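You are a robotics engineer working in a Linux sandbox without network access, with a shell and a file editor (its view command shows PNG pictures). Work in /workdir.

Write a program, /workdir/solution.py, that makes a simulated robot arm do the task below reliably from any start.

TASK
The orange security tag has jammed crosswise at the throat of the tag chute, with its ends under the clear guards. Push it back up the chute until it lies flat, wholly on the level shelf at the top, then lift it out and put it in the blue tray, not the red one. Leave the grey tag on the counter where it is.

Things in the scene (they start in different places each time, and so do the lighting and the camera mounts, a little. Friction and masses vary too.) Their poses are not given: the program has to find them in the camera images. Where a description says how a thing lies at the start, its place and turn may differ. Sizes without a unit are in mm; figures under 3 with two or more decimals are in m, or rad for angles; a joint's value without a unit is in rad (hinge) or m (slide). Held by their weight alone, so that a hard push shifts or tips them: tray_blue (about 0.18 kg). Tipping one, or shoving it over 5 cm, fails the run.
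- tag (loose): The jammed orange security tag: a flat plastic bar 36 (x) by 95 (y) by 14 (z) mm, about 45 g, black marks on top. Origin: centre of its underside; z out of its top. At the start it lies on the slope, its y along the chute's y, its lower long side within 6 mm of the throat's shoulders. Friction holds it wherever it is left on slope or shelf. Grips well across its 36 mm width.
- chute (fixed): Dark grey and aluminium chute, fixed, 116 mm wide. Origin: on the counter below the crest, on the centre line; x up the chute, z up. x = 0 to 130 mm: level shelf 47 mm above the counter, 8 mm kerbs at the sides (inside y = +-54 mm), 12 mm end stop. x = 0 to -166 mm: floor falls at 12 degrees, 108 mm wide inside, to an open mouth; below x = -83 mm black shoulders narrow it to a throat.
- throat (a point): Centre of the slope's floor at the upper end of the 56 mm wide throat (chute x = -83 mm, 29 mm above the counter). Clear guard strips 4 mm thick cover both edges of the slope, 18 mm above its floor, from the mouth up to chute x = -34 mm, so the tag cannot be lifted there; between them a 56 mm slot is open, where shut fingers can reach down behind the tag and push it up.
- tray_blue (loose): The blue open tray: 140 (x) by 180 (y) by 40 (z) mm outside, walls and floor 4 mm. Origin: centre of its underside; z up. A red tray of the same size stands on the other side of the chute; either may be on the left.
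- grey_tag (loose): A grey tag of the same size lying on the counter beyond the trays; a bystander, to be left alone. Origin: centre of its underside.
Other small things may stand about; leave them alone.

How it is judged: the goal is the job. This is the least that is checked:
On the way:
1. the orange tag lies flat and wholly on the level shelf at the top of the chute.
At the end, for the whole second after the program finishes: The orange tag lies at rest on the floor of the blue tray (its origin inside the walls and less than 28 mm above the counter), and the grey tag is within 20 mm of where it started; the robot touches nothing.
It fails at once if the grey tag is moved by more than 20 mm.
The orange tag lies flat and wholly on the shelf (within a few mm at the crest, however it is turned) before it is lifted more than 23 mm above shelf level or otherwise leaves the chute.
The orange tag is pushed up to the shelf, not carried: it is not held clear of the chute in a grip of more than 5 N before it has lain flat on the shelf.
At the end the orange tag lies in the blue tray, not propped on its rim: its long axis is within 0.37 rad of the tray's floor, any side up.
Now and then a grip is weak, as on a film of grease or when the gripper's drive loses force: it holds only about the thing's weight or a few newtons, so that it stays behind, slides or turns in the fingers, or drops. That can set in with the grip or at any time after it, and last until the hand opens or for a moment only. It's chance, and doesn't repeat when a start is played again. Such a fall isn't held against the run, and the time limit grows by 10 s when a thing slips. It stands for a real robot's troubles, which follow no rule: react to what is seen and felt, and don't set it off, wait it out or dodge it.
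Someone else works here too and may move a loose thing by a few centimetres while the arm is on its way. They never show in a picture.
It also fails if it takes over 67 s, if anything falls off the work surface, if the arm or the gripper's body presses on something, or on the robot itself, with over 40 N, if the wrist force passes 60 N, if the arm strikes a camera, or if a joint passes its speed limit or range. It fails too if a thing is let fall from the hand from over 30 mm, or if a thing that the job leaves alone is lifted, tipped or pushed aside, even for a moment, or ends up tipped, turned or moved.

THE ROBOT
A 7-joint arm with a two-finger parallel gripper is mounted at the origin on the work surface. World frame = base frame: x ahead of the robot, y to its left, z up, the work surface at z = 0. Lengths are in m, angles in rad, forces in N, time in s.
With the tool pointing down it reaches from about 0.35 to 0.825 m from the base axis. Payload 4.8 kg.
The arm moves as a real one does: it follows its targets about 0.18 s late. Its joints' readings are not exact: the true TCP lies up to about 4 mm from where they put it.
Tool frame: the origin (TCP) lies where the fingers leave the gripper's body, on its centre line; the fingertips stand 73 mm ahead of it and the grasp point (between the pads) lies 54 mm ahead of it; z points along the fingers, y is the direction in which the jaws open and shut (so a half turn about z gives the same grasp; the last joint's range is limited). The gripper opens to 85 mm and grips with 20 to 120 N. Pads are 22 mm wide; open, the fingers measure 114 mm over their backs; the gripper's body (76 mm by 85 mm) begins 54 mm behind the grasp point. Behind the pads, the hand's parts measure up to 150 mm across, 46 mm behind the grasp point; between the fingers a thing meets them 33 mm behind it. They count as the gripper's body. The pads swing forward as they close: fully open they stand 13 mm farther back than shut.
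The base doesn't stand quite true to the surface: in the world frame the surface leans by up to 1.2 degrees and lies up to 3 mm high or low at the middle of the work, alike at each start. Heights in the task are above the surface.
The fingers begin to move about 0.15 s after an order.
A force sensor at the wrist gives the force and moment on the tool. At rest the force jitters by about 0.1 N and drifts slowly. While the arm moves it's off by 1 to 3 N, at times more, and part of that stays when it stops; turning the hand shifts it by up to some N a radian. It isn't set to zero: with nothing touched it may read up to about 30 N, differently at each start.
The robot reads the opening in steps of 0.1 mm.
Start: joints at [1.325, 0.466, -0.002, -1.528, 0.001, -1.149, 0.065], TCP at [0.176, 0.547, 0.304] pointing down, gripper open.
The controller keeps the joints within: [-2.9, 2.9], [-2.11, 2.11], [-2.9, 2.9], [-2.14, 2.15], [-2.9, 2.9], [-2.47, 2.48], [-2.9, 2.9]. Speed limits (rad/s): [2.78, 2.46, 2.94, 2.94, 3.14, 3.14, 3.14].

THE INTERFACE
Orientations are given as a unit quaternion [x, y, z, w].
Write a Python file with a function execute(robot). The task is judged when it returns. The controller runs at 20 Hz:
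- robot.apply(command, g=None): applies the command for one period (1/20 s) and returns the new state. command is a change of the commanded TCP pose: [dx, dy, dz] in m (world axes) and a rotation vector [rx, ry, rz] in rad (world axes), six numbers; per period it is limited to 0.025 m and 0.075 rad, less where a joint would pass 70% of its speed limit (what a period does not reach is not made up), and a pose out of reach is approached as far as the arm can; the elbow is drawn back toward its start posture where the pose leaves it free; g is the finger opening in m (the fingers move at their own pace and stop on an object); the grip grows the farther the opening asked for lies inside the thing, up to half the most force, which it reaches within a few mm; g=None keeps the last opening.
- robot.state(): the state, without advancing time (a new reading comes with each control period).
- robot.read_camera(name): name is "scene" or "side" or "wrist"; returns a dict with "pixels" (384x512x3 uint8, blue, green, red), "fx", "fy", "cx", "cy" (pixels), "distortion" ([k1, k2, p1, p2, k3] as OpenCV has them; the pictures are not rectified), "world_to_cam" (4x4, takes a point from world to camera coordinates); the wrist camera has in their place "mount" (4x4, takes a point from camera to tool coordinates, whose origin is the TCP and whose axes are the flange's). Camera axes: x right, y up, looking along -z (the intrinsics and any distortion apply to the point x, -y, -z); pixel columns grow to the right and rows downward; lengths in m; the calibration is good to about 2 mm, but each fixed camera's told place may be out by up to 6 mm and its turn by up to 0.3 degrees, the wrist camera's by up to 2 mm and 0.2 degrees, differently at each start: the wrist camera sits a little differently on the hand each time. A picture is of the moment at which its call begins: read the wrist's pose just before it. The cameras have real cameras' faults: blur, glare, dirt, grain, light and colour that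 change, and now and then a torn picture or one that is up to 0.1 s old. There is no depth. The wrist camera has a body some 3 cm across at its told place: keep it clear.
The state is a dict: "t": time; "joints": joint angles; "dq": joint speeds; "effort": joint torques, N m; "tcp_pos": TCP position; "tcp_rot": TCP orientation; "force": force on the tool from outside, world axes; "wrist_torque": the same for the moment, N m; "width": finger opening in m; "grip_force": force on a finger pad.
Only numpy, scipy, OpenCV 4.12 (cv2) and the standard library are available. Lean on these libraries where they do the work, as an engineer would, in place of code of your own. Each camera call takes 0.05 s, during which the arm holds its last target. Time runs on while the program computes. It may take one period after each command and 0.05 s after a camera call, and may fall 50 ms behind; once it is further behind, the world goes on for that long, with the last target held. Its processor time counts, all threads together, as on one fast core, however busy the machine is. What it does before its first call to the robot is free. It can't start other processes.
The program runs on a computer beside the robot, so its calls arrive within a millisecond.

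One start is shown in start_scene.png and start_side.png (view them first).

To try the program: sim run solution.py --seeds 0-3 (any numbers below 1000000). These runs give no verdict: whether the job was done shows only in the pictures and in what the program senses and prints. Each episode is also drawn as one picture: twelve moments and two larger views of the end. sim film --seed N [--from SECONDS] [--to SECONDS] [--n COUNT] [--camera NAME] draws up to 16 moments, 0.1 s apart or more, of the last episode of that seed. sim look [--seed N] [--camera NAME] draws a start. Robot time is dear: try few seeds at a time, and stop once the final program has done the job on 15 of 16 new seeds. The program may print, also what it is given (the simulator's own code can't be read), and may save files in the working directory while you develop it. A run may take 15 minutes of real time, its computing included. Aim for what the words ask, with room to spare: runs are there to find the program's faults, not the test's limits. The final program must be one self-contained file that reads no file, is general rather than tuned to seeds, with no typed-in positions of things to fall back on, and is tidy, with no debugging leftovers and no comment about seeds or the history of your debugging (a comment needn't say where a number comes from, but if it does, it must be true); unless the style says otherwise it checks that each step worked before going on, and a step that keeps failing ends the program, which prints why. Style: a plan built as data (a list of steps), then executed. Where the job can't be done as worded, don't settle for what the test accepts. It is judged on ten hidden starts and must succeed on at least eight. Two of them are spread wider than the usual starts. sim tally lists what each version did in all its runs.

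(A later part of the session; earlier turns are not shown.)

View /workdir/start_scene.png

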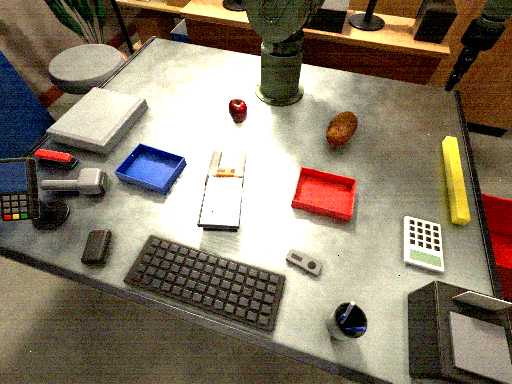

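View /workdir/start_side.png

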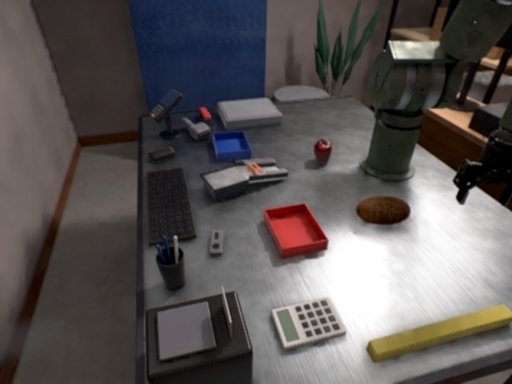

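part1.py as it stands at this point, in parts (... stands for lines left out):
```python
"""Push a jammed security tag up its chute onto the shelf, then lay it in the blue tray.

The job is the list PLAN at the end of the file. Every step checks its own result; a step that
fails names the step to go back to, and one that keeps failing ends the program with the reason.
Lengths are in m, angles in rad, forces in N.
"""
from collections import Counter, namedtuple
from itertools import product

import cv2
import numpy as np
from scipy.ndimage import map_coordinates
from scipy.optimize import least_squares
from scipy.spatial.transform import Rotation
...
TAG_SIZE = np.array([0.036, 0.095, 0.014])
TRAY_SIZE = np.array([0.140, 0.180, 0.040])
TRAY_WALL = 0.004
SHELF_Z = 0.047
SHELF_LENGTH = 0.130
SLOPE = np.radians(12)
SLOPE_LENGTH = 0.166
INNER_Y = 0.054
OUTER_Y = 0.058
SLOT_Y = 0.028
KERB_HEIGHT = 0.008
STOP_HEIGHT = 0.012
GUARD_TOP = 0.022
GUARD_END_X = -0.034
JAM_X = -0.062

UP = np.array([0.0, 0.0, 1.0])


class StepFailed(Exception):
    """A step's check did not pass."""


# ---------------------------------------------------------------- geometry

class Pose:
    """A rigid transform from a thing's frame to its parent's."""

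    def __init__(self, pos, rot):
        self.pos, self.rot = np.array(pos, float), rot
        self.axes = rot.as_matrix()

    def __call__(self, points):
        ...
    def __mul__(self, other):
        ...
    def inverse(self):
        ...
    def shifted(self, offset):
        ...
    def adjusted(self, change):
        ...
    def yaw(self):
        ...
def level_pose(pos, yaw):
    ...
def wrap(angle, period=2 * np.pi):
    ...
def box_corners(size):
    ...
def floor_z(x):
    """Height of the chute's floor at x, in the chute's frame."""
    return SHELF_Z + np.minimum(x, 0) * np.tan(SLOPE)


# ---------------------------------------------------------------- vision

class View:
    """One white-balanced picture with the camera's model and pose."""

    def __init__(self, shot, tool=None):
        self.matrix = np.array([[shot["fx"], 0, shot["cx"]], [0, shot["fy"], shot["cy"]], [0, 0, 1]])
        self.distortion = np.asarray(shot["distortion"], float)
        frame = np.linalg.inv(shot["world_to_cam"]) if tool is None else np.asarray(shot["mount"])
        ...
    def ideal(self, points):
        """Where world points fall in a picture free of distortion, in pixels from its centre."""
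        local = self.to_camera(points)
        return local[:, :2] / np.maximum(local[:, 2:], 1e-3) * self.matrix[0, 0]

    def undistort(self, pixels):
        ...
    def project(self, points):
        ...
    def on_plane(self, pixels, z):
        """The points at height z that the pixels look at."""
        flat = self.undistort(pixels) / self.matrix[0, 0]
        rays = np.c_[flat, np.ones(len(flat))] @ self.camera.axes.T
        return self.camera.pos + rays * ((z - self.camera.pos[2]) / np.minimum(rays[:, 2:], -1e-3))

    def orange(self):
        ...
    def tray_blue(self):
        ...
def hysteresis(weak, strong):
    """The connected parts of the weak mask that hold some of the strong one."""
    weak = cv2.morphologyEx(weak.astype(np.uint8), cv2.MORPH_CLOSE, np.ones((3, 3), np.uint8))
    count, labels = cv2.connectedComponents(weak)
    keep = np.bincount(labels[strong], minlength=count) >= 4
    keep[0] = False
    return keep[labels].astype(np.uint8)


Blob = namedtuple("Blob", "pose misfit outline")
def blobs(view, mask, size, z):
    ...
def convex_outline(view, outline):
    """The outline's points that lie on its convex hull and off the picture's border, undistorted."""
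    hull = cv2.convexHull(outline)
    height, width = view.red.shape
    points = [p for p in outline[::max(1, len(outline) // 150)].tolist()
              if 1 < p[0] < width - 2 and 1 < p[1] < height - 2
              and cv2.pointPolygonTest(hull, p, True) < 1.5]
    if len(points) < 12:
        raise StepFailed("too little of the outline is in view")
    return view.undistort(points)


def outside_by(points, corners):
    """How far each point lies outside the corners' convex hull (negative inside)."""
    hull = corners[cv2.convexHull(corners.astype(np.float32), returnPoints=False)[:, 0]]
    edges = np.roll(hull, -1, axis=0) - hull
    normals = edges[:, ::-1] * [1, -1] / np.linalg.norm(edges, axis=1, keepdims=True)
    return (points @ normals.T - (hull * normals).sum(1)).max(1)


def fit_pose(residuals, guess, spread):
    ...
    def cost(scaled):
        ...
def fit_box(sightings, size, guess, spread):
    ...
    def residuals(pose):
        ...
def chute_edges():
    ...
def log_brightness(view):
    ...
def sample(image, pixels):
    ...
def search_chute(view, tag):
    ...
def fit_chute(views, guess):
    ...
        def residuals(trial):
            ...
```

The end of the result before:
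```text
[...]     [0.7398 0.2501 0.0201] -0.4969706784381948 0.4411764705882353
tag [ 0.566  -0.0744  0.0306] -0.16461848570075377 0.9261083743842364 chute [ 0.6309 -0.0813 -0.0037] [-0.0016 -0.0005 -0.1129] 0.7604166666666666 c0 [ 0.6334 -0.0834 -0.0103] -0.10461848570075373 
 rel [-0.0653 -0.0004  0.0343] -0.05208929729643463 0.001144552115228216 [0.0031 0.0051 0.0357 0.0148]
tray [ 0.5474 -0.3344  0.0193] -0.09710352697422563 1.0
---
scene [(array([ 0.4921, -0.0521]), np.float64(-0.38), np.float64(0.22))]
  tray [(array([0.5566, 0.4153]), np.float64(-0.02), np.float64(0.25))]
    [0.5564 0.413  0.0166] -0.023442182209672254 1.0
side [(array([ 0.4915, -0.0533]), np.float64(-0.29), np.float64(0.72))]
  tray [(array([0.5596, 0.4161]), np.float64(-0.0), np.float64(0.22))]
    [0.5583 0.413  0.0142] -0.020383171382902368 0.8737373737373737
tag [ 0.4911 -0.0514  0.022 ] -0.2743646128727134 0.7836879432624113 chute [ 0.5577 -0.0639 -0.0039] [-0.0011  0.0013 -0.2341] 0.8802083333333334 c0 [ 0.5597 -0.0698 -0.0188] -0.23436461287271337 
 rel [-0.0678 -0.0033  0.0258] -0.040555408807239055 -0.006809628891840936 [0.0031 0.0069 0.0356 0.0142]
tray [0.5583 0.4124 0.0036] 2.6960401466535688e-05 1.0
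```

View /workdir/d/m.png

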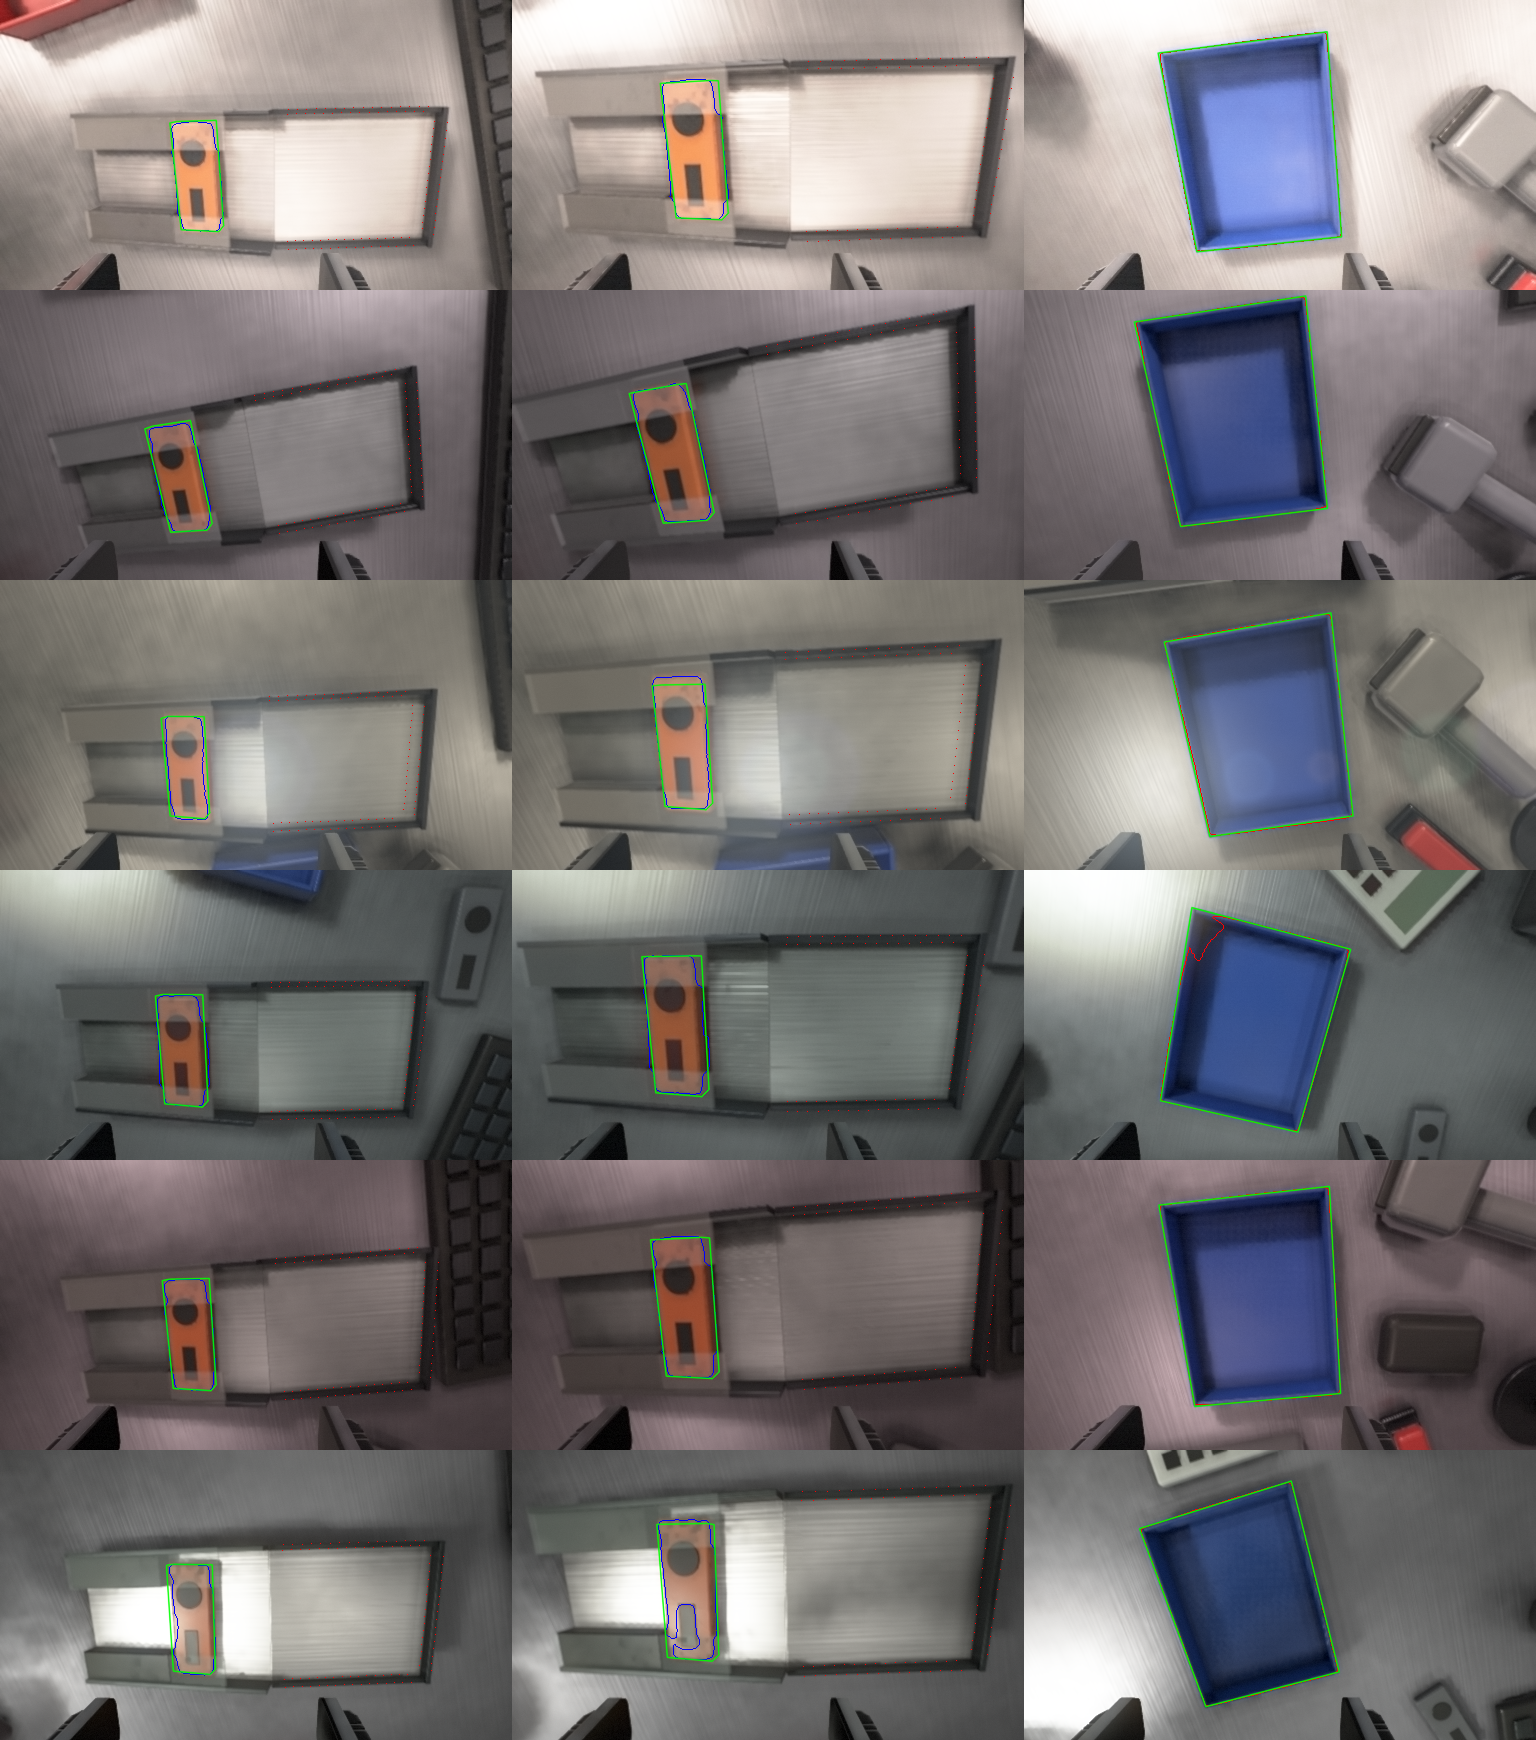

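```bash
cd /workdir; cat > solution.py <<'E'
"""Push a jammed security tag up its chute onto the shelf, then lay it in the blue tray.

The job is the list PLAN at the end of the file. Every step checks its own result; a step that
fails names the step to go back to, and one that keeps failing ends the program with the reason.
Lengths are in m, angles in rad, forces in N.
"""
from collections import Counter, namedtuple
from itertools import product

import cv2
import numpy as np
from scipy.ndimage import map_coordinates
from scipy.optimize import least_squares
from scipy.spatial.transform import Rotation

cv2.setNumThreads(1)

# The things, in their own frames. Poses of the tag and the tray are those of their centres.
TAG_SIZE = np.array([0.036, 0.095, 0.014])
TAG_BEVEL = 0.002
TRAY_SIZE = np.array([0.140, 0.180, 0.040])
TRAY_WALL = 0.004
SHELF_Z = 0.047
SHELF_LENGTH = 0.130
SLOPE = np.radians(12)
SLOPE_LENGTH = 0.166
INNER_Y = 0.054
OUTER_Y = 0.058
SLOT_Y = 0.028
KERB_HEIGHT = 0.008
STOP_HEIGHT = 0.012
GUARD_TOP = 0.022
GUARD_END_X = -0.034
JAM_X = -0.064

# The robot.
PERIOD = 0.05
OPEN = 0.085
TIP_SHUT = 0.073
FINGER_LINK = 0.057
PAD_WIDTH = 0.022
TIP_THICKNESS = 0.008
WRIST_RANGE = 2.4
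MAX_PITCH = 0.45

# How the job is done.
LOOK_HEIGHT = 0.16
CARRY_Z = 0.085
PUSH_CLEARANCE = 0.004
PUSH_TO_X = 0.060
TOUCH_SPEED = 0.012
TOUCH_FORCE = 4.0
BUMP_FORCE = 12.0
FIRM_GRIP = 15.0

UP = np.array([0.0, 0.0, 1.0])


class StepFailed(Exception):
    """A step's check did not pass."""


class TagLost(StepFailed):
    """The tag is no longer between the fingers."""


# ---------------------------------------------------------------- geometry

class Pose:
    """A rigid transform from a thing's frame to its parent's."""

    def __init__(self, pos, rot):
        self.pos, self.rot = np.array(pos, float), rot
        self.axes = rot.as_matrix()

    def __call__(self, points):
        return np.asarray(points) @ self.axes.T + self.pos

    def __mul__(self, other):
        return Pose(self(other.pos), self.rot * other.rot)

    def inverse(self):
        return Pose(-self.pos @ self.axes, self.rot.inv())

    def shifted(self, offset):
        return Pose(self.pos + offset, self.rot)

    def at_height(self, z):
        return Pose([*self.pos[:2], z], self.rot)

    def adjusted(self, change):
        """Moved by change[:3] and turned by the rotation vector change[3:], in its own axes."""
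        return Pose(self(change[:3]), self.rot * Rotation.from_rotvec(change[3:]))

    @property
    def yaw(self):
        """The turn about the vertical, as shown by the y axis."""
        return np.arctan2(-self.axes[0, 1], self.axes[1, 1])

    @property
    def pitch(self):
        """The rise of the y axis."""
        return np.arcsin(self.axes[2, 1])


def make_pose(pos, yaw, pitch=0.0, roll=0.0):
    return Pose(pos, Rotation.from_euler("ZXY", [yaw, pitch, roll]))


def wrap(angle, period=2 * np.pi):
    return (angle + period / 2) % period - period / 2


def box_corners(size, bevel=0.0):
    """Corners of a box about its centre, with its edges bevelled if asked."""
    signs = np.array(list(product((-1, 1), repeat=3)))
    insets = bevel * (1 - np.eye(3)) if bevel else np.zeros((1, 3))
    return np.concatenate([signs * (size / 2 - inset) for inset in insets])


def floor_z(x):
    """Height of the chute's floor at x, in the chute's frame."""
    return SHELF_Z + np.minimum(x, 0) * np.tan(SLOPE)


def chute_top(chute, points):
    """World height of the chute's top at each point's place; -inf beside the chute."""
    x, y, _ = chute.inverse()(points).T
    y = np.abs(y)
    rise = np.select([x > SHELF_LENGTH, (y > INNER_Y) & (x > 0), y > INNER_Y,
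                      (y > SLOT_Y) & (x < GUARD_END_X)],
                     [STOP_HEIGHT, KERB_HEIGHT, GUARD_TOP, GUARD_TOP])
    over = (y < OUTER_Y) & (x > -SLOPE_LENGTH) & (x < SHELF_LENGTH + 0.004)
    return np.where(over, chute.pos[2] + floor_z(x) + rise, -np.inf)


def rim_top(tray, points):
    """World height of the tray's rim at each point's place; -inf where there is no wall."""
    beyond = (np.abs(tray.inverse()(points)) - TRAY_SIZE / 2)[:, :2].max(1)
    return np.where((beyond < 0.002) & (beyond > -TRAY_WALL - 0.002),
                    tray.pos[2] + TRAY_SIZE[2] / 2, -np.inf)


def tip_reach(opening):
    """How far the fingertips stand ahead of the TCP; they swing back as they open."""
    return TIP_SHUT - FINGER_LINK + np.sqrt(FINGER_LINK ** 2 - (opening / 2 - 0.005) ** 2)


# ---------------------------------------------------------------- vision

class View:
    """One white-balanced picture with the camera's model and pose."""

    def __init__(self, shot, tool=None):
        self.matrix = np.array([[shot["fx"], 0, shot["cx"]], [0, shot["fy"], shot["cy"]], [0, 0, 1]])
        self.distortion = np.asarray(shot["distortion"], float)
        frame = np.linalg.inv(shot["world_to_cam"]) if tool is None else np.asarray(shot["mount"])
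        camera = Pose(frame[:3, 3], Rotation.from_matrix(frame[:3, :3] * [1, -1, -1]))
        self.camera = camera if tool is None else tool * camera
        self.to_camera = self.camera.inverse()
        image = cv2.GaussianBlur(shot["pixels"], (3, 3), 0).astype(np.float32)
        greys = image[::8, ::8].reshape(-1, 3) + 1
        greys = greys[(greys.max(1) < 245) & (np.ptp(greys, axis=1) < 0.3 * greys.max(1))]
        if len(greys) > 50:
            image /= np.median(greys / greys.mean(1, keepdims=True), axis=0)
        self.blue, self.green, self.red = cv2.split(image)

    def ideal(self, points):
        """Where world points fall in a picture free of distortion, in pixels from its centre."""
        local = self.to_camera(points)
        return local[:, :2] / np.maximum(local[:, 2:], 1e-3) * self.matrix[0, 0]

    def undistort(self, pixels):
        pixels = np.asarray(pixels, float).reshape(-1, 1, 2)
        return cv2.undistortPoints(pixels, self.matrix, self.distortion)[:, 0] * self.matrix[0, 0]

    def project(self, points):
        local = self.to_camera(points).reshape(-1, 3)
        pixels, _ = cv2.projectPoints(local, np.zeros(3), np.zeros(3), self.matrix, self.distortion)
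        return pixels.reshape(np.shape(points)[:-1] + (2,))

    def on_plane(self, pixels, z):
        """The points at height z that the pixels look at."""
        flat = self.undistort(pixels) / self.matrix[0, 0]
        rays = np.c_[flat, np.ones(len(flat))] @ self.camera.axes.T
        return self.camera.pos + rays * ((z - self.camera.pos[2]) / np.minimum(rays[:, 2:], -1e-3))

    def orange_mask(self):
        chroma = self.red - self.blue
        hue = (self.green - self.blue) / np.maximum(chroma, 1)
        tinted = (hue > 0.14) & (hue < 0.7)
        return hysteresis(tinted & (chroma > 0.13 * self.red + 7),
                          tinted & (hue > 0.2) & (chroma > 0.28 * self.red + 10))

    def blue_mask(self):
        chroma = self.blue - self.red
        tinted = self.blue - self.green > 0.35 * chroma
        return hysteresis(tinted & (chroma > 0.26 * self.blue + 6),
                          tinted & (chroma > 0.38 * self.blue + 10))

    def log_brightness(self):
        return np.log(cv2.GaussianBlur(self.red + self.green + self.blue, (0, 0), 0.7) + 30)


def hysteresis(weak, strong):
    """The connected parts of the weak mask that hold some of the strong one."""
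    weak = cv2.morphologyEx(weak.astype(np.uint8), cv2.MORPH_CLOSE, np.ones((3, 3), np.uint8))
    count, labels = cv2.connectedComponents(weak)
    keep = np.bincount(labels[strong], minlength=count) >= 4
    keep[0] = False
    return keep[labels].astype(np.uint8)


def contours(mask):
    found, _ = cv2.findContours(mask, cv2.RETR_EXTERNAL, cv2.CHAIN_APPROX_NONE)
    return [contour[:, 0] for contour in found if len(contour) >= 12]


Blob = namedtuple("Blob", "pose misfit view outline")


def blobs(view, mask, size, z):
    """Patches of the mask within reach that might be a box of this size at height z, best first."""
    found = []
    for outline in contours(mask):
        points = view.on_plane(outline, z)
        centre, (width, length), turn = cv2.minAreaRect(points[:, :2].astype(np.float32) * 1000)
        if width > length:
            width, length, turn = length, width, turn + 90
        centre = np.array(centre) / 1000
        misfit = np.abs(np.log(np.maximum([width, length], 1) / 1000 / size[:2])).sum()
        if misfit < 1.5 and centre[0] > 0.15 and 0.3 < np.hypot(*centre) < 0.85:
            pose = make_pose([*centre, z], wrap(np.radians(turn), np.pi))
            found.append(Blob(pose, misfit, view, outline))
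    return sorted(found, key=lambda blob: blob.misfit)


def tag_blob(view, near):
    """The orange patch that best passes for the tag expected about the point `near`."""
    found = blobs(view, view.orange_mask(), TAG_SIZE, near[2])
    if not found:
        raise StepFailed("the orange tag is not in view")
    return min(found, key=lambda blob: blob.misfit + np.linalg.norm(blob.pose.pos - near) / 0.15)


def convex_outline(view, outline):
    """The outline's points that lie on its convex hull and off the picture's border, undistorted."""
    hull = cv2.convexHull(outline)
    height, width = view.red.shape
    points = [p for p in outline[::max(1, len(outline) // 150)].tolist()
              if 1 < p[0] < width - 2 and 1 < p[1] < height - 2
              and cv2.pointPolygonTest(hull, p, True) < 1.5]
    if len(points) < 12:
        raise StepFailed("too little of the outline is in view")
    return view.undistort(points)


def outside_by(points, corners):
    """How far each point lies outside the corners' convex hull (negative inside)."""
    hull = corners[cv2.convexHull(corners.astype(np.float32), returnPoints=False)[:, 0]]
    edges = np.roll(hull, -1, axis=0) - hull
    normals = edges[:, ::-1] * [1, -1] / np.linalg.norm(edges, axis=1, keepdims=True)
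    return (points @ normals.T - (hull * normals).sum(1)).max(1)


Fit = namedtuple("Fit", "pose cost agreement")


def fit_pose(residuals, guess, spread, tolerance):
    """Find the pose that makes residuals(pose), in pixels, small.

    `spread` is how far each of the six coordinates is expected to lie from the guess. The fit's
    agreement is the share of residuals within the tolerance; larger ones are given less weight."""
    spread = np.asarray(spread)

    def weighted(scaled):
        error = residuals(guess.adjusted(scaled * spread)) / tolerance
        return np.r_[error / (1 + error ** 2) ** 0.3, 2 * scaled]

    result = least_squares(weighted, np.zeros(6), method="lm", ftol=1e-4, xtol=1e-4, max_nfev=200)
    pose = guess.adjusted(result.x * spread)
    return Fit(pose, result.cost, np.mean(np.abs(residuals(pose)) < tolerance))


def fit_silhouette(sightings, corners, guess, spread):
    """Fit a convex body to its outlines, given as (view, outline) pairs."""
    outlines = [(view, convex_outline(view, outline)) for view, outline in sightings]

    def residuals(pose):
        placed = pose(corners)
        return np.concatenate([outside_by(points, view.ideal(placed)) for view, points in outlines])

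    return fit_pose(residuals, guess, spread, tolerance=2.5)


def fit_tag(found, guess, spread, size=TAG_SIZE):
    return fit_silhouette([(blob.view, blob.outline) for blob in found],
                          box_corners(size, TAG_BEVEL), guess, spread)


def chute_edges():
    """Points on the shelf's dark-to-bright edges, and for each a 1 mm step to the bright side."""
    rows = []
    for x, side in product(np.linspace(0.012, 0.120, 16), (-1, 1)):
        rows.append([x, side * INNER_Y, SHELF_Z, 0, -side, 0])
        rows.append([x, side * OUTER_Y, SHELF_Z + KERB_HEIGHT, 0, side, 0])
    for y in np.linspace(-0.046, 0.046, 16):
        rows.append([SHELF_LENGTH, y, SHELF_Z, -1, 0, 0])
        rows.append([SHELF_LENGTH + 0.004, y, SHELF_Z + STOP_HEIGHT, 1, 0, 0])
    rows = np.array(rows)
    return rows[:, :3], rows[:, 3:] * 0.001


def sample(image, pixels):
    return map_coordinates(image, [pixels[..., 1], pixels[..., 0]], order=1, mode="nearest")


def search_chute(view, jam, turns, shifts):
    """Try poses of the chute about a jammed tag's pose, for a bright shelf inside dark kerbs.

    Returns the best one's score and pose."""
    points, steps = (part[::2][::2 if view is None else 1] for part in chute_edges())
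    probes = np.stack([points + 4 * steps, points - 2 * steps + 0.003 * UP])
    shifts = np.array(list(shifts)) - [JAM_X, 0, floor_z(JAM_X) + TAG_SIZE[2] / 2]
    image = view.log_brightness()
    results = []
    for turn in turns:
        frame = make_pose(jam.pos, jam.yaw + turn)
        bright, dark = sample(image, view.project(frame(probes[:, None] + shifts[:, None])))
        scores = np.clip(bright - dark, -0.3, 0.5).reshape(len(shifts), -1).mean(1)
        results.append((scores.max(), Pose(frame(shifts[scores.argmax()]), frame.rot)))
    return max(results, key=lambda result: result[0])


def fit_chute(views, guess):
    """Refine the chute's pose on the shelf's edges."""
    points, steps = chute_edges()
    images = [view.log_brightness() for view in views]
    pose = guess
    for reach in (7, 5, 3):
        offsets = np.arange(-reach, reach + 0.1, 0.25)
        matches = []
        for view, image in zip(views, images):
            pixels = view.project(pose(points))
            along = view.project(pose(points + np.cross(steps, UP))) - pixels
            across = view.project(pose(points + steps)) - pixels
            normals = along[:, ::-1] * [1, -1] / np.linalg.norm(along, axis=1, keepdims=True)
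            normals *= np.sign((across * normals).sum(1, keepdims=True))
            profile = np.exp(sample(image, pixels[:, None] + offsets[:, None] * normals[:, None]))
            rise = np.gradient(profile, offsets, axis=1) / profile.mean(1, keepdims=True)
            seen = rise.max(1) > 0.025
            edge = view.undistort(pixels + offsets[rise.argmax(1), None] * normals)
            matches.append((view, points[seen], edge[seen], normals[seen]))
        seen_share = np.mean([len(match[1]) for match in matches]) / len(points)
        if seen_share < 0.3:
            raise StepFailed("the shelf's edges are not in view")

        def residuals(trial):
            return np.concatenate([((view.ideal(trial(model)) - edge) * normals).sum(1)
                                   for view, model, edge, normals in matches])

        fit = fit_pose(residuals, guess, [0.02, 0.02, 0.01, 0.015, 0.015, 0.1], tolerance=1.5)
        pose = fit.pose
    return fit._replace(agreement=fit.agreement * seen_share)


# ---------------------------------------------------------------- the arm

class Arm:
    """Straight, force-guarded moves of the tool, the fingers, and still pictures."""

    def __init__(self, robot):
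        self.robot = robot
        self.state = robot.state()
        self.target = self.pose
        self.holding = None

    @property
    def pose(self):
        return Pose(self.state["tcp_pos"], Rotation.from_quat(self.state["tcp_rot"]))

    def command(self, target, opening=None):
        """Send one period's target. While a width is being held, notice if it goes missing."""
        turn = (target.rot * self.target.rot.inv()).as_rotvec()
        self.state = self.robot.apply(np.r_[target.pos - self.target.pos, turn], opening)
        self.target = target
        if self.holding and self.state["width"] < self.holding - 0.007:
            self.holding = None
            raise TagLost("the tag slipped out of the fingers")

    def settle(self):
        for waited in range(20):
            self.command(self.target)
            if waited >= 3 and np.abs(self.state["dq"]).max() < 0.012:
                break

    def resting_force(self):
        readings = []
        for _ in range(3):
            self.command(self.target)
            readings.append(self.state["force"])
        return np.mean(readings, axis=0)

    def follow(self, path, limit, opening=None):
        """Send the targets in turn; back off and fail if the force changes by more than limit."""
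        baseline, sent = np.array(self.state["force"]), [self.target]
        for target in path:
            self.command(target, opening)
            sent.append(target)
            if np.linalg.norm(self.state["force"] - baseline) > limit:
                for earlier in sent[-3:-12:-2]:
                    self.command(Pose(self.target.pos + np.clip(earlier.pos - self.target.pos, -0.014, 0.014),
                                      self.target.rot))
                self.settle()
                raise StepFailed("the hand bumped into something")

    def move(self, goal, speed=0.25, opening=None, limit=2 * BUMP_FORCE, settle=True):
        """Move straight to the goal, easing in and out; speed is the mean speed at most."""
        start = self.target
        shift, turn = goal.pos - start.pos, (goal.rot * start.rot.inv()).as_rotvec()
        distance = np.linalg.norm(shift)
        duration = max(distance / speed, 2.4 * np.sqrt(distance), np.linalg.norm(turn) / 0.8, 0.15)
        clock = np.linspace(0, 1, int(np.ceil(duration / PERIOD)) + 1)[1:]
        self.follow((Pose(start.pos + s * shift, Rotation.from_rotvec(s * turn) * start.rot)
                     for s in clock ** 2 * (3 - 2 * clock)), limit, opening)
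        if settle:
            self.settle()

    def reach(self, goal, **how):
        """Move through free space, making up for any shortfall, and check the arrival."""
        for _ in range(2):
            self.move(goal, **how)
            if (np.linalg.norm(self.pose.pos - goal.pos) < 0.004
                    and (self.pose.rot * goal.rot.inv()).magnitude() < 0.02):
                return
            self.target = self.pose
        raise StepFailed("the arm cannot reach the pose it needs")

    def rise_to(self, z):
        if self.target.pos[2] < z - 0.002:
            self.move(self.target.at_height(z), limit=np.inf, settle=False)

    def feel_down(self, depth):
        """Creep down until something is touched or depth is used up; say if it was touched."""
        baseline = self.resting_force()
        for _ in range(int(depth / TOUCH_SPEED / PERIOD)):
            self.command(self.target.shifted(-TOUCH_SPEED * PERIOD * UP))
            if (self.state["force"] - baseline)[2] > TOUCH_FORCE:
                self.command(self.target.at_height(self.pose.pos[2]))
                return True
        self.settle()
        return False

    def set_fingers(self, opening):
        """Order an opening and wait until the fingers stand still."""
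        self.holding = None
        widths = []
        while len(widths) < 40 and (len(widths) < 8 or np.ptp(widths[-3:]) > 0.0004):
            self.command(self.target, opening)
            widths.append(self.state["width"])

    def tool_over(self, tips, yaw, pitch=0.0, reach=TIP_SHUT):
        """The tool pose with the fingertips at `tips` and the jaws along the x axis of a frame
        with this yaw and pitch. Of the two such poses it takes the one that suits the wrist."""
        frame = make_pose(tips, yaw, pitch).rot
        options = [frame * Rotation.from_euler("ZX", [side * np.pi / 2, np.pi]) for side in (1, -1)]
        now = self.target
        swing = wrap(np.arctan2(tips[1], tips[0]) - np.arctan2(now.pos[1], now.pos[0]))

        def effort(rot):
            turn = (rot * now.rot.inv()).as_rotvec()[2]
            return abs(turn) + 10 * (abs(self.state["joints"][6] + swing - turn) > WRIST_RANGE)

        rot = min(options, key=effort)
        return Pose(tips - rot.apply(reach * UP), rot)

    def look(self, camera="wrist"):
        """The median of three pictures, which drops a torn one and most of the grain."""
        self.state = self.robot.state()
        tool = self.pose if camera == "wrist" else None
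        shots = [self.robot.read_camera(camera) for _ in range(3)]
        a, b, c = (shot["pixels"] for shot in shots)
        pixels = np.maximum(np.minimum(a, b), np.minimum(np.maximum(a, b), c))
        return View({**shots[0], "pixels": pixels}, tool)

    def look_at(self, point, yaw, aside=0.0):
        """Take a wrist picture from above the point, which then shows clear of the open fingers."""
        goal = self.tool_over(point, yaw, reach=LOOK_HEIGHT)
        goal = goal.shifted(goal.axes @ [-0.03, aside, 0])
        self.rise_to(min(goal.pos[2], TIP_SHUT + CARRY_Z))
        self.reach(goal, opening=OPEN)
        return self.look()

    def stereo_look(self, point, yaw):
        return [self.look_at(point, yaw, aside) for aside in (-0.05, 0.02)]


# ---------------------------------------------------------------- the steps

class Job:
    """The steps of the plan, and what has been learnt about the scene."""

    def __init__(self, robot):
        self.arm = Arm(robot)
        self.chute = self.tray = self.tag = None
        self.tag_size = TAG_SIZE
        self.in_hand = None
        self.ruled_out = []

    def survey(self):
        """Find the blue tray and, roughly, the chute with the tag in it, with the fixed cameras."""
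        scene, side = self.arm.look("scene"), self.arm.look("side")
        self.sight_tray([scene, side])
        jam_z = floor_z(JAM_X) + TAG_SIZE[2] / 2
        candidates = [blob.pose for view in (scene, side)
                      for blob in blobs(view, view.orange_mask(), TAG_SIZE, jam_z)[:5]
                      if all(np.linalg.norm(blob.pose.pos - place) > 0.05 for place in self.ruled_out)]
        if not candidates:
            self.ruled_out.clear()
            raise StepFailed("the fixed cameras show no orange tag")
        grid = np.arange(-0.016, 0.017, 0.004)
        turns = np.add.outer((0, np.pi), np.arange(-0.24, 0.25, 0.04)).ravel()
        _, self.chute = max((search_chute(scene, jam, turns, product(grid, grid, [0]))
                             for jam in candidates), key=lambda result: result[0])
        self.tag = make_pose(self.chute([JAM_X, 0, jam_z]), self.chute.yaw)

    def sight_tray(self, views):
        found = [blob for view in views
                 for blob in blobs(view, view.blue_mask(), TRAY_SIZE, TRAY_SIZE[2] / 2)[:2]]
        fits = [fit_silhouette([(blob.view, blob.outline)], box_corners(TRAY_SIZE), blob.pose,
                               [0.03, 0.03, 0.003, 0.003, 0.003, 0.3])
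                for blob in sorted(found, key=lambda blob: blob.misfit) if blob.misfit < 1.0]
        fits = [fit for fit in fits if fit.agreement > 0.6]
        if not fits:
            raise StepFailed("the fixed cameras show no blue tray")
        self.tray = fits[0].pose

    def measure_chute(self):
        """Measure the chute from close by; the tag in it gives the search its start."""
        self.ruled_out.append(self.tag.pos)
        views = self.arm.stereo_look(self.chute([0.015, 0, SHELF_Z]), self.chute.yaw)
        jam = tag_blob(views[1], self.tag.pos).pose
        jam = make_pose(jam.pos, self.chute.yaw + wrap(jam.yaw - self.chute.yaw, np.pi))
        _, guess = search_chute(views[1], jam, np.arange(-0.15, 0.16, 0.025),
                                product(np.arange(-0.045, 0.016, 0.003), np.arange(-0.012, 0.013, 0.003),
                                        (-0.008, 0, 0.008)))
        fit = fit_chute(views, guess)
        if fit.agreement < 0.45:
            raise StepFailed("the chute's edges do not match its shape")
        self.chute = fit.pose
        self.measure_tag_in_chute(views)

    def measure_tag_in_chute(self, views):
        """Fit the tag as lying on the chute's floor; return its pose in the chute's frame."""
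        found = [tag_blob(view, self.tag.pos) for view in views]
        rough = self.chute.inverse() * found[-1].pose
        x, y, _ = rough.pos
        tilt = Rotation.from_rotvec([0, -SLOPE * (x < 0), 0])
        lying = Pose([x, y, floor_z(x) + TAG_SIZE[2] / 2], tilt * make_pose(rough.pos, rough.yaw).rot)
        fit = fit_tag(found, self.chute * lying, [0.02, 0.02, 0.001, 0.01, 0.01, 0.2])
        if fit.agreement < 0.55:
            raise StepFailed("the tag does not lie flat in the chute")
        self.tag = fit.pose
        return self.chute.inverse() * self.tag

    def look_again(self):
        self.measure_tag_in_chute([self.arm.look_at(self.tag.pos, self.chute.yaw)])

    def push_tag(self):
        """Lower the shut fingers behind the tag, find the floor by touch, and push along it."""
        arm = self.arm
        tag = self.chute.inverse() * self.tag
        start_x = tag(box_corners(TAG_SIZE))[:, 0].min() - TIP_THICKNESS - 0.010
        end_x = PUSH_TO_X - TAG_SIZE[0] / 2 - TIP_THICKNESS
        y = np.clip(tag.pos[1], -0.008, 0.008)

        def tool_at(x, clearance):
            tips = self.chute([x, y, floor_z(x + TIP_THICKNESS) + clearance])
            return arm.tool_over(tips, self.chute.yaw)

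        arm.reach(tool_at(start_x, GUARD_TOP + 0.02), opening=0.0)
        arm.set_fingers(0.0)
        arm.move(tool_at(start_x, 0.008), speed=0.03, limit=BUMP_FORCE)
        if not arm.feel_down(0.02):
            raise StepFailed("the chute's floor was not felt")
        error = arm.pose.pos[2] - tool_at(start_x, 0).pos[2]
        if error > 0.007:
            raise StepFailed("the fingers came down on something above the chute's floor")
        self.chute = self.chute.shifted(error * UP)
        arm.move(tool_at(start_x, PUSH_CLEARANCE))
        stations = np.linspace(start_x, end_x, int(abs(end_x - start_x) / 0.04 / PERIOD) + 2)
        arm.follow((tool_at(x, PUSH_CLEARANCE) for x in stations), BUMP_FORCE)
        arm.settle()
        arm.move(tool_at(end_x - 0.010, PUSH_CLEARANCE + 0.002), settle=False)
        arm.move(tool_at(end_x - 0.012, 0.04), settle=False)
        self.tag = self.tag.shifted(self.chute([PUSH_TO_X, y, SHELF_Z + TAG_SIZE[2] / 2]) - self.tag.pos)

    def check_shelf(self):
        """See that the tag lies flat and wholly on the shelf."""
        tag = self.measure_tag_in_chute([self.arm.look_at(self.tag.pos, self.chute.yaw)])
        x, _, z = tag(box_corners(TAG_SIZE)).T
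        if x.min() < 0.005 or z.max() > SHELF_Z + TAG_SIZE[2] + 0.006:
            raise StepFailed("the tag is not yet flat and wholly on the shelf")

    def choose_grasp(self):
        """A tool pose and opening for gripping across the tag with the fingers clear of the chute
        and the tray's walls, as near the tag's middle as that allows."""
        tag, size = self.tag, self.tag_size
        pitch = np.clip(tag.pitch, -MAX_PITCH, MAX_PITCH)
        options = []
        for along, gap in product((0, 0.012, -0.012, 0.024, -0.024), (0.022, 0.012)):
            opening = size[0] + gap
            tips = tag([0, along, max(size[2] / 2 - 0.018, -size[2] / 2)])
            tool = self.arm.tool_over(tips, tag.yaw, pitch, tip_reach(opening))
            across = np.linspace(opening / 2 - 0.001, opening / 2 + TIP_THICKNESS + 0.003, 5)
            points = tool(list(product(np.linspace(-1, 1, 9) * (PAD_WIDTH / 2 + 0.002),
                                       np.r_[across, -across], [tip_reach(opening)])))
            tops = np.maximum(chute_top(self.chute, points), rim_top(self.tray, points))
            options.append((np.sum(tops > points[:, 2] + 0.005), tool, opening))
        return min(options, key=lambda option: option[0])[1:]

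    def grip_tag(self):
        """Come down round the tag, feel for what it lies on, and grip just above that."""
        arm = self.arm
        for _ in range(3):
            tool, opening = self.choose_grasp()
            arm.reach(tool.shifted(0.045 * UP), opening=opening)
            before = self.tag
            blob = tag_blob(arm.look(), before.pos)
            self.tag = fit_tag([blob], before, [0.02, 0.02, 0.001, 0.01, 0.01, 0.3], self.tag_size).pose
            if np.linalg.norm(self.tag.pos - before.pos) < 0.006:
                break
        else:
            raise StepFailed("the tag is not where it was measured to be")
        tool, opening = self.choose_grasp()
        arm.move(tool.shifted(0.022 * UP), opening=opening, limit=BUMP_FORCE, settle=False)
        arm.move(tool.shifted(0.006 * UP), speed=0.025, limit=BUMP_FORCE)
        touched = arm.feel_down(0.012)
        swing = tip_reach(self.tag_size[0]) - tip_reach(opening)
        arm.move(arm.target.shifted((swing + (0.002 if touched else 0.004)) * UP))
        arm.set_fingers(max(self.tag_size[0] - 0.016, 0.0))
        width, force = arm.state["width"], arm.state["grip_force"]
        if abs(width - self.tag_size[0]) > 0.006 or force < FIRM_GRIP:
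            arm.set_fingers(opening)
            raise StepFailed(f"no firm grip on the tag ({width * 1000:.0f} mm, {force:.0f} N)")
        arm.holding = width
        held = arm.pose.inverse() * self.tag
        length = held.axes[:, 1] * [1, 0, 1]
        jaws = np.sign(held.axes[1, 0]) * np.array([0, 1, 0])
        rot, _ = Rotation.align_vectors([jaws, length / np.linalg.norm(length)], np.eye(3)[:2])
        self.in_hand = Pose(held.pos * [1, 0, 1], rot)

    def measure_in_hand(self, view):
        """Update how the tag sits in the fingers; return how far its ends have moved in them."""
        tool, before = self.arm.pose, self.in_hand
        outlines = contours(view.orange_mask())
        centre = view.project((tool * before).pos).tolist()
        outlines = [outline for outline in outlines if cv2.contourArea(outline) > 500
                    and cv2.pointPolygonTest(outline, centre, True) > -60]
        if not outlines:
            raise StepFailed("the tag does not show in the fingers")
        sighting = [(view, max(outlines, key=cv2.contourArea))]
        fits = [fit_silhouette(sighting, box_corners(self.tag_size, TAG_BEVEL),
                               (tool * before).adjusted([0, 0, 0, turn, 0, 0]),
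                               [0.002, 0.01, 0.003, 0.2, 0.01, 0.01]) for turn in (0, -0.5, 0.5)]
        self.in_hand = tool.inverse() * min(fits, key=lambda fit: fit.cost).pose
        ends = np.outer((-0.5, 0.5), self.tag_size * [0, 1, 0])
        return np.linalg.norm(self.in_hand(ends) - before(ends), axis=1).max()

    def lowest_point(self, tool):
        """Height of the lowest point of the held tag and the fingertips with the tool so posed."""
        tips = tool(np.outer((-0.5, 0.5), [PAD_WIDTH, 0, 0]) + tip_reach(self.tag_size[0]) * UP)
        return np.r_[(tool * self.in_hand)(box_corners(self.tag_size)), tips][:, 2].min()

    def raised(self, tool, z):
        """The tool pose moved up or down to put the lowest point of what it carries at z."""
        return tool.shifted((z - self.lowest_point(tool)) * UP)

    def lift_tag(self):
        """Lift the tag; if it shifts in the fingers, put it back for a fresh grip."""
        arm = self.arm
        start = arm.target
        rest_z = self.lowest_point(start)
        arm.move(start.shifted(0.02 * UP), speed=0.05)
        if self.measure_in_hand(arm.look()) > 0.012 or arm.state["grip_force"] < FIRM_GRIP:
            arm.feel_down(max(self.lowest_point(arm.target) - rest_z, 0) + 0.004)
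            self.let_go()
            raise StepFailed("the grip did not hold the tag steady")
        arm.rise_to(self.raised(arm.target, CARRY_Z).pos[2])

    def tool_in_tray(self, z):
        """The tool pose that holds the tag level over the tray's middle, its lowest point at z."""
        arm = self.arm
        tool = arm.tool_over(self.tray.pos, self.tray.yaw)
        slant = (tool * self.in_hand).axes[:, 1]
        droop = np.arctan(slant[2] / (slant @ tool.axes[:, 0]))
        tool = tool.adjusted([0, 0, 0, 0, -np.clip(droop, -MAX_PITCH, MAX_PITCH), 0])
        return self.raised(tool.shifted(self.tray.pos - (tool * self.in_hand).pos), z)

    def measure_tray(self, view):
        """Update the tray's pose from a wrist picture; return how far that moves it."""
        patches = [outline for outline in contours(view.blue_mask()) if cv2.contourArea(outline) > 800
                   and np.linalg.norm(view.on_plane(outline, self.tray.pos[2]).mean(0) - self.tray.pos) < 0.14]
        if not patches:
            raise StepFailed("the blue tray is not in view")
        starts = [(0, 0), (0.025, 0.025), (0.025, -0.025), (-0.025, 0.025), (-0.025, -0.025)]
        for x, y in starts:
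            guess = make_pose(self.tray([x, y, 0]), self.tray.yaw)
            fit = fit_silhouette([(view, np.concatenate(patches))], box_corners(TRAY_SIZE), guess,
                                 [0.03, 0.03, 0.008, 0.01, 0.01, 0.3])
            if fit.agreement > 0.65:
                moved = np.linalg.norm((fit.pose.pos - self.tray.pos)[:2])
                self.tray = fit.pose
                return moved
        raise StepFailed("the blue patch does not match the tray's shape")

    def carry_tag(self):
        """Bring the tag over the tray, looking at both until the tray is where it is expected."""
        arm = self.arm
        arm.rise_to(self.raised(arm.target, CARRY_Z).pos[2])
        for _ in range(3):
            arm.reach(self.tool_in_tray(CARRY_Z), speed=0.2)
            view = arm.look()
            self.measure_in_hand(view)
            if self.measure_tray(view) < 0.012:
                return
        raise StepFailed("the tray is not where it was measured to be")

    def resight_tray(self):
        self.sight_tray([self.arm.look("scene"), self.arm.look("side")])

    def lay_tag(self):
        """Lower the tag until it is felt to stand on the tray's floor, then let go."""
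        arm = self.arm
        rim = self.tray.pos[2] + TRAY_SIZE[2] / 2
        floor = rim - TRAY_SIZE[2] + TRAY_WALL
        arm.move(self.tool_in_tray(rim + 0.015), limit=BUMP_FORCE)
        self.measure_in_hand(arm.look())
        arm.move(self.tool_in_tray(floor + 0.012), speed=0.04, limit=BUMP_FORCE)
        if not arm.feel_down(0.03):
            raise StepFailed("the tray's floor was not felt")
        self.let_go()

    def let_go(self):
        arm = self.arm
        self.tag = arm.pose * self.in_hand
        self.in_hand = None
        arm.set_fingers(self.tag_size[0] + 0.016)
        arm.rise_to(TIP_SHUT + CARRY_Z)

    def find_tag(self):
        """Measure the tag however it has come to lie, starting where it was last known to be."""
        arm = self.arm
        near = (arm.pose * self.in_hand if self.in_hand else self.tag).at_height(SHELF_Z).pos
        self.in_hand = None
        self.tag = make_pose(near, self.tag.yaw)
        if arm.state["width"] < self.tag_size[0] + 0.01:
            arm.set_fingers(self.tag_size[0] + 0.016)
        yaw = arm.target.yaw + np.pi / 2
        try:
            seen = tag_blob(arm.look_at(near + 0.05 * UP, yaw), near).pose
        except StepFailed:
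            seen = tag_blob(arm.look("scene"), near).pose
        found = [tag_blob(view, seen.pos) for view in arm.stereo_look(seen.pos, yaw)]
        heights = np.arange(-0.01, 0.09, 0.002)
        centres = np.array([[blob.view.on_plane(cv2.minAreaRect(blob.outline)[0], z)[0] for z in heights]
                            for blob in found])
        centre = centres.mean(0)[np.linalg.norm(centres[0] - centres[1], axis=1).argmin()]
        fits = [(fit_tag(found, make_pose(centre, found[0].pose.yaw, pitch),
                         [0.02, 0.02, 0.02, 0.3, 0.05, 0.2], size), size)
                for size, pitch in product((TAG_SIZE, TAG_SIZE[::-1]), (0, -0.6, 0.6))]
        fit, size = min(fits, key=lambda pair: pair[0].cost)
        if fit.agreement < 0.7:
            raise StepFailed("the orange patch does not match the tag's shape")
        self.tag, self.tag_size = fit.pose, size

    def check_tray(self):
        """See that the tag lies on the blue tray's floor."""
        self.find_tag()
        if np.linalg.norm(self.tag.pos - self.tray.pos) < 0.15:
            self.measure_tray(self.arm.look_at(self.tray.at_height(SHELF_Z + 0.04).pos, self.tray.yaw))
        tag = self.tray.inverse() * self.tag
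        inside = np.all(np.abs(tag(box_corners(self.tag_size))[:, :2]) < TRAY_SIZE[:2] / 2)
        height = tag.pos[2] - self.tag_size[2] / 2 + TRAY_SIZE[2] / 2 - TRAY_WALL
        if not inside or height > 0.012 or abs(tag.pitch) > 0.25:
            raise StepFailed("the tag does not lie on the blue tray's floor")


# ---------------------------------------------------------------- the plan

# After a step comes `then` (None: done); after its failure `otherwise`, unless it has failed
# `tries` times. Whenever the tag slips out of the fingers, the plan goes on at AFTER_SLIP.
Step = namedtuple("Step", "action then otherwise tries")

PLAN = [
    Step(Job.survey, then=Job.measure_chute, otherwise=Job.survey, tries=4),
    Step(Job.measure_chute, then=Job.push_tag, otherwise=Job.survey, tries=4),
    Step(Job.push_tag, then=Job.check_shelf, otherwise=Job.look_again, tries=3),
    Step(Job.check_shelf, then=Job.grip_tag, otherwise=Job.look_again, tries=3),
    Step(Job.grip_tag, then=Job.lift_tag, otherwise=Job.find_tag, tries=4),
    Step(Job.lift_tag, then=Job.carry_tag, otherwise=Job.find_tag, tries=4),
    Step(Job.carry_tag, then=Job.lay_tag, otherwise=Job.resight_tray, tries=3),
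    Step(Job.lay_tag, then=Job.check_tray, otherwise=Job.carry_tag, tries=3),
    Step(Job.check_tray, then=None, otherwise=Job.grip_tag, tries=4),
    # Reached only after a failure.
    Step(Job.look_again, then=Job.push_tag, otherwise=Job.look_again, tries=3),
    Step(Job.find_tag, then=Job.grip_tag, otherwise=Job.find_tag, tries=3),
    Step(Job.resight_tray, then=Job.carry_tag, otherwise=Job.carry_tag, tries=3),
]
AFTER_SLIP = Job.check_tray


def execute(robot):
    job, failures = Job(robot), Counter()
    steps = {step.action: step for step in PLAN}
    action = PLAN[0].action
    while action:
        step = steps[action]
        try:
            action(job)
            action = step.then
        except StepFailed as failure:
            failures[action] += 1
            print(f"{robot.state()['t']:.1f} s, {action.__name__}: {failure}")
            if failures[action] >= step.tries:
                print(f"Stopped: {action.__name__} failed {step.tries} times.")
                return
            action = AFTER_SLIP if isinstance(failure, TagLost) else step.otherwise
    print(f"{robot.state()['t']:.1f} s: the orange tag lies in the blue tray.")
E
sed -i 's/(part\[::2\]\[::2 if view is None else 1\] for part in chute_edges())/(part[::2] for part in chute_edges())/' solution.py
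cat > t2.py <<'E'
from solution import *
import solution as S
import pickle,glob,time
np.set_printoptions(precision=4,suppress=True,linewidth=200)
D=[pickle.load(open(f,'rb')) for f in sorted(glob.glob('d/q_*'))]
class A:
    def look(s,n): return View({**d[n][0],'pixels':np.median([c['pixels'] for c in d[n]],0).astype(np.uint8)})
    def stereo_look(s,*a): return [View(c,Pose(s['tcp_pos'],Rotation.from_quat(s['tcp_rot']))) for s,c in d['views'][:2]]
o=S.search_chute
def sc(*a):
    r=o(*a); print('   sc',round(r[0],3),a[1].pos,r[1].pos,round(r[1].yaw,3)); return r
S.search_chute=sc
o2=S.fit_pose
def fp(*a,**k):
    r=o2(*a,**k); print('   fit',r.pose.pos,r.pose.rot.as_rotvec(),round(r.cost,1),round(r.agreement,2)); return r
S.fit_pose=fp
for d in D:
    j=Job.__new__(Job); j.arm=A(); j.ruled_out=[]
    t=time.process_time(); j.survey(); print('survey',time.process_time()-t,j.tray.pos)
    t=time.process_time(); j.measure_chute(); r=j.chute.inverse()*j.tag; print('chute',time.process_time()-t,j.chute.pos,j.chute.yaw,'rel',r.pos,r.yaw,'\n')
E
OMP_NUM_THREADS=1 python3 t2.py
```

```text
   fit [ 0.4271 -0.2671  0.0211] [-0.0002  0.0002 -0.1983] 16.5 0.91
   fit [ 0.4425 -0.2436  0.0206] [-0.0004  0.     -0.1406] 39.9 0.46
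   sc 0.5 [0.5366 0.0335 0.0404] [0.5936 0.0142 0.    ] -0.261
   sc 0.499 [0.5332 0.0269 0.0404] [0.593  0.0177 0.    ] -0.285
survey 0.128961738 [ 0.4271 -0.2671  0.0211]
   sc 0.5 [0.5398 0.0367 0.0404] [ 0.6009  0.0174 -0.008 ] -0.305
   fit [ 0.5994  0.0169 -0.0034] [-0.0079  0.0024 -0.2757] 67.0 0.81
   fit [ 0.5992  0.0171 -0.0032] [-0.0048  0.0018 -0.2745] 34.6 0.9
   fit [ 0.599   0.0177 -0.0025] [-0.0035  0.0033 -0.2764] 15.1 0.97
   fit [0.539  0.0371 0.0377] [-0.0308 -0.2036 -0.2613] 53.6 0.91
chute 0.23304078000000006 [ 0.599   0.0177 -0.0025] -0.2764438848267404 rel [-0.0631  0.0022  0.04  ] 0.013789998609968344 

   fit [ 0.5516 -0.2644  0.0206] [-0.0001  0.0001  0.0031] 3.5 1.0
   fit [ 0.5472 -0.2671  0.0206] [-0.0004  0.      0.0312] 23.0 0.8
   sc 0.456 [0.5167 0.024  0.0404] [0.5652 0.0197 0.    ] 0.077
   sc 0.472 [0.5003 0.0078 0.0404] [0.5677 0.0229 0.    ] 0.045
   sc 0.034 [0.3462 0.7207 0.0404] [0.3479 0.7693 0.    ] 1.701
survey 0.15617177000000004 [ 0.5516 -0.2644  0.0206]
   sc 0.492 [0.5034 0.018  0.0404] [ 0.5617  0.0177 -0.008 ] 0.1
   fit [ 0.5612  0.0214 -0.0041] [-0.004   0.0019  0.0629] 111.9 0.62
   fit [ 0.5613  0.0216 -0.004 ] [-0.0023  0.0056  0.0593] 87.2 0.62
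   fit [ 0.5617  0.0205 -0.006 ] [-0.0012 -0.0014  0.0643] 51.8 0.66
   fit [0.502  0.0175 0.0355] [ 0.0103 -0.2067  0.0343] 80.7 0.82
chute 0.22883064600000014 [ 0.5617  0.0205 -0.006 ] 0.0642786580294934 rel [-0.0597  0.0008  0.0416] -0.02921115394012766 

   fit [ 0.5475 -0.3009  0.019 ] [ 0.0002 -0.0001 -0.1521] 8.0 0.99
   sc 0.483 [ 0.5117 -0.1019  0.0404] [ 0.5709 -0.1122  0.    ] -0.239
   sc 0.483 [ 0.5149 -0.1066  0.0404] [ 0.5712 -0.1117  0.    ] -0.232
survey 0.10984111499999982 [ 0.5475 -0.3009  0.019 ]
   sc 0.42 [ 0.5094 -0.1028  0.0404] [ 0.577  -0.1209 -0.008 ] -0.261
   fit [ 0.5733 -0.1205 -0.0035] [-0.0091 -0.0004 -0.234 ] 78.7 0.73
   fit [ 0.5733 -0.1206 -0.0037] [-0.0079  0.001  -0.2349] 56.0 0.73
   fit [ 0.5729 -0.1201 -0.0027] [-0.0059  0.0012 -0.2341] 27.2 0.9
   fit [ 0.5093 -0.1042  0.0355] [-0.0233 -0.2119 -0.267 ] 134.8 0.55
chute 0.22762177500000003 [ 0.5729 -0.1201 -0.0027] -0.2341075179569657 rel [-0.0655  0.0005  0.0382] -0.03331220859715028 

   fit [0.5259 0.3712 0.0172] [-0.     -0.0004 -0.0086] 35.7 0.88
   fit [0.5225 0.3824 0.0193] [-0.0001 -0.     -0.0153] 8.9 1.0
   sc 0.473 [0.5219 0.1383 0.0404] [0.5844 0.1526 0.    ] 0.289
   sc 0.053 [0.525  0.135  0.0404] [0.4599 0.1843 0.    ] 2.69
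   sc 0.043 [0.3158 0.688  0.0404] [0.3477 0.7501 0.    ] 1.327
survey 0.1533779179999999 [0.5259 0.3712 0.0172]
   sc 0.476 [0.5175 0.1365 0.0404] [ 0.5804  0.1498 -0.008 ] 0.301
   fit [ 0.5773  0.1529 -0.0067] [-0.0057 -0.0005  0.2851] 82.1 0.72
   fit [ 0.5807  0.1516 -0.0121] [-0.0045 -0.0013  0.2839] 79.3 0.62
   fit [ 0.5828  0.1507 -0.0148] [-0.0024  0.001   0.2867] 51.6 0.77
   fit [0.5143 0.133  0.026 ] [ 0.0211 -0.2052  0.2955] 149.3 0.44
Traceback (most recent call last):
  File "/workdir/t2.py", line 20, in <module>
    t=time.process_time(); j.measure_chute(); r=j.chute.inverse()*j.tag; print('chute',time.process_time()-t,j.chute.pos,j.chute.yaw,'rel',r.pos,r.yaw,'\n')
                           ~~~~~~~~~~~~~~~^^
  File "/workdir/solution.py", line 551, in measure_chute
    self.measure_tag_in_chute(views)
    ~~~~~~~~~~~~~~~~~~~~~~~~~^^^^^^^
  File "/workdir/solution.py", line 562, in measure_tag_in_chute
    raise StepFailed("the tag does not lie flat in the chute")
solution.StepFailed: the tag does not lie flat in the chute
```

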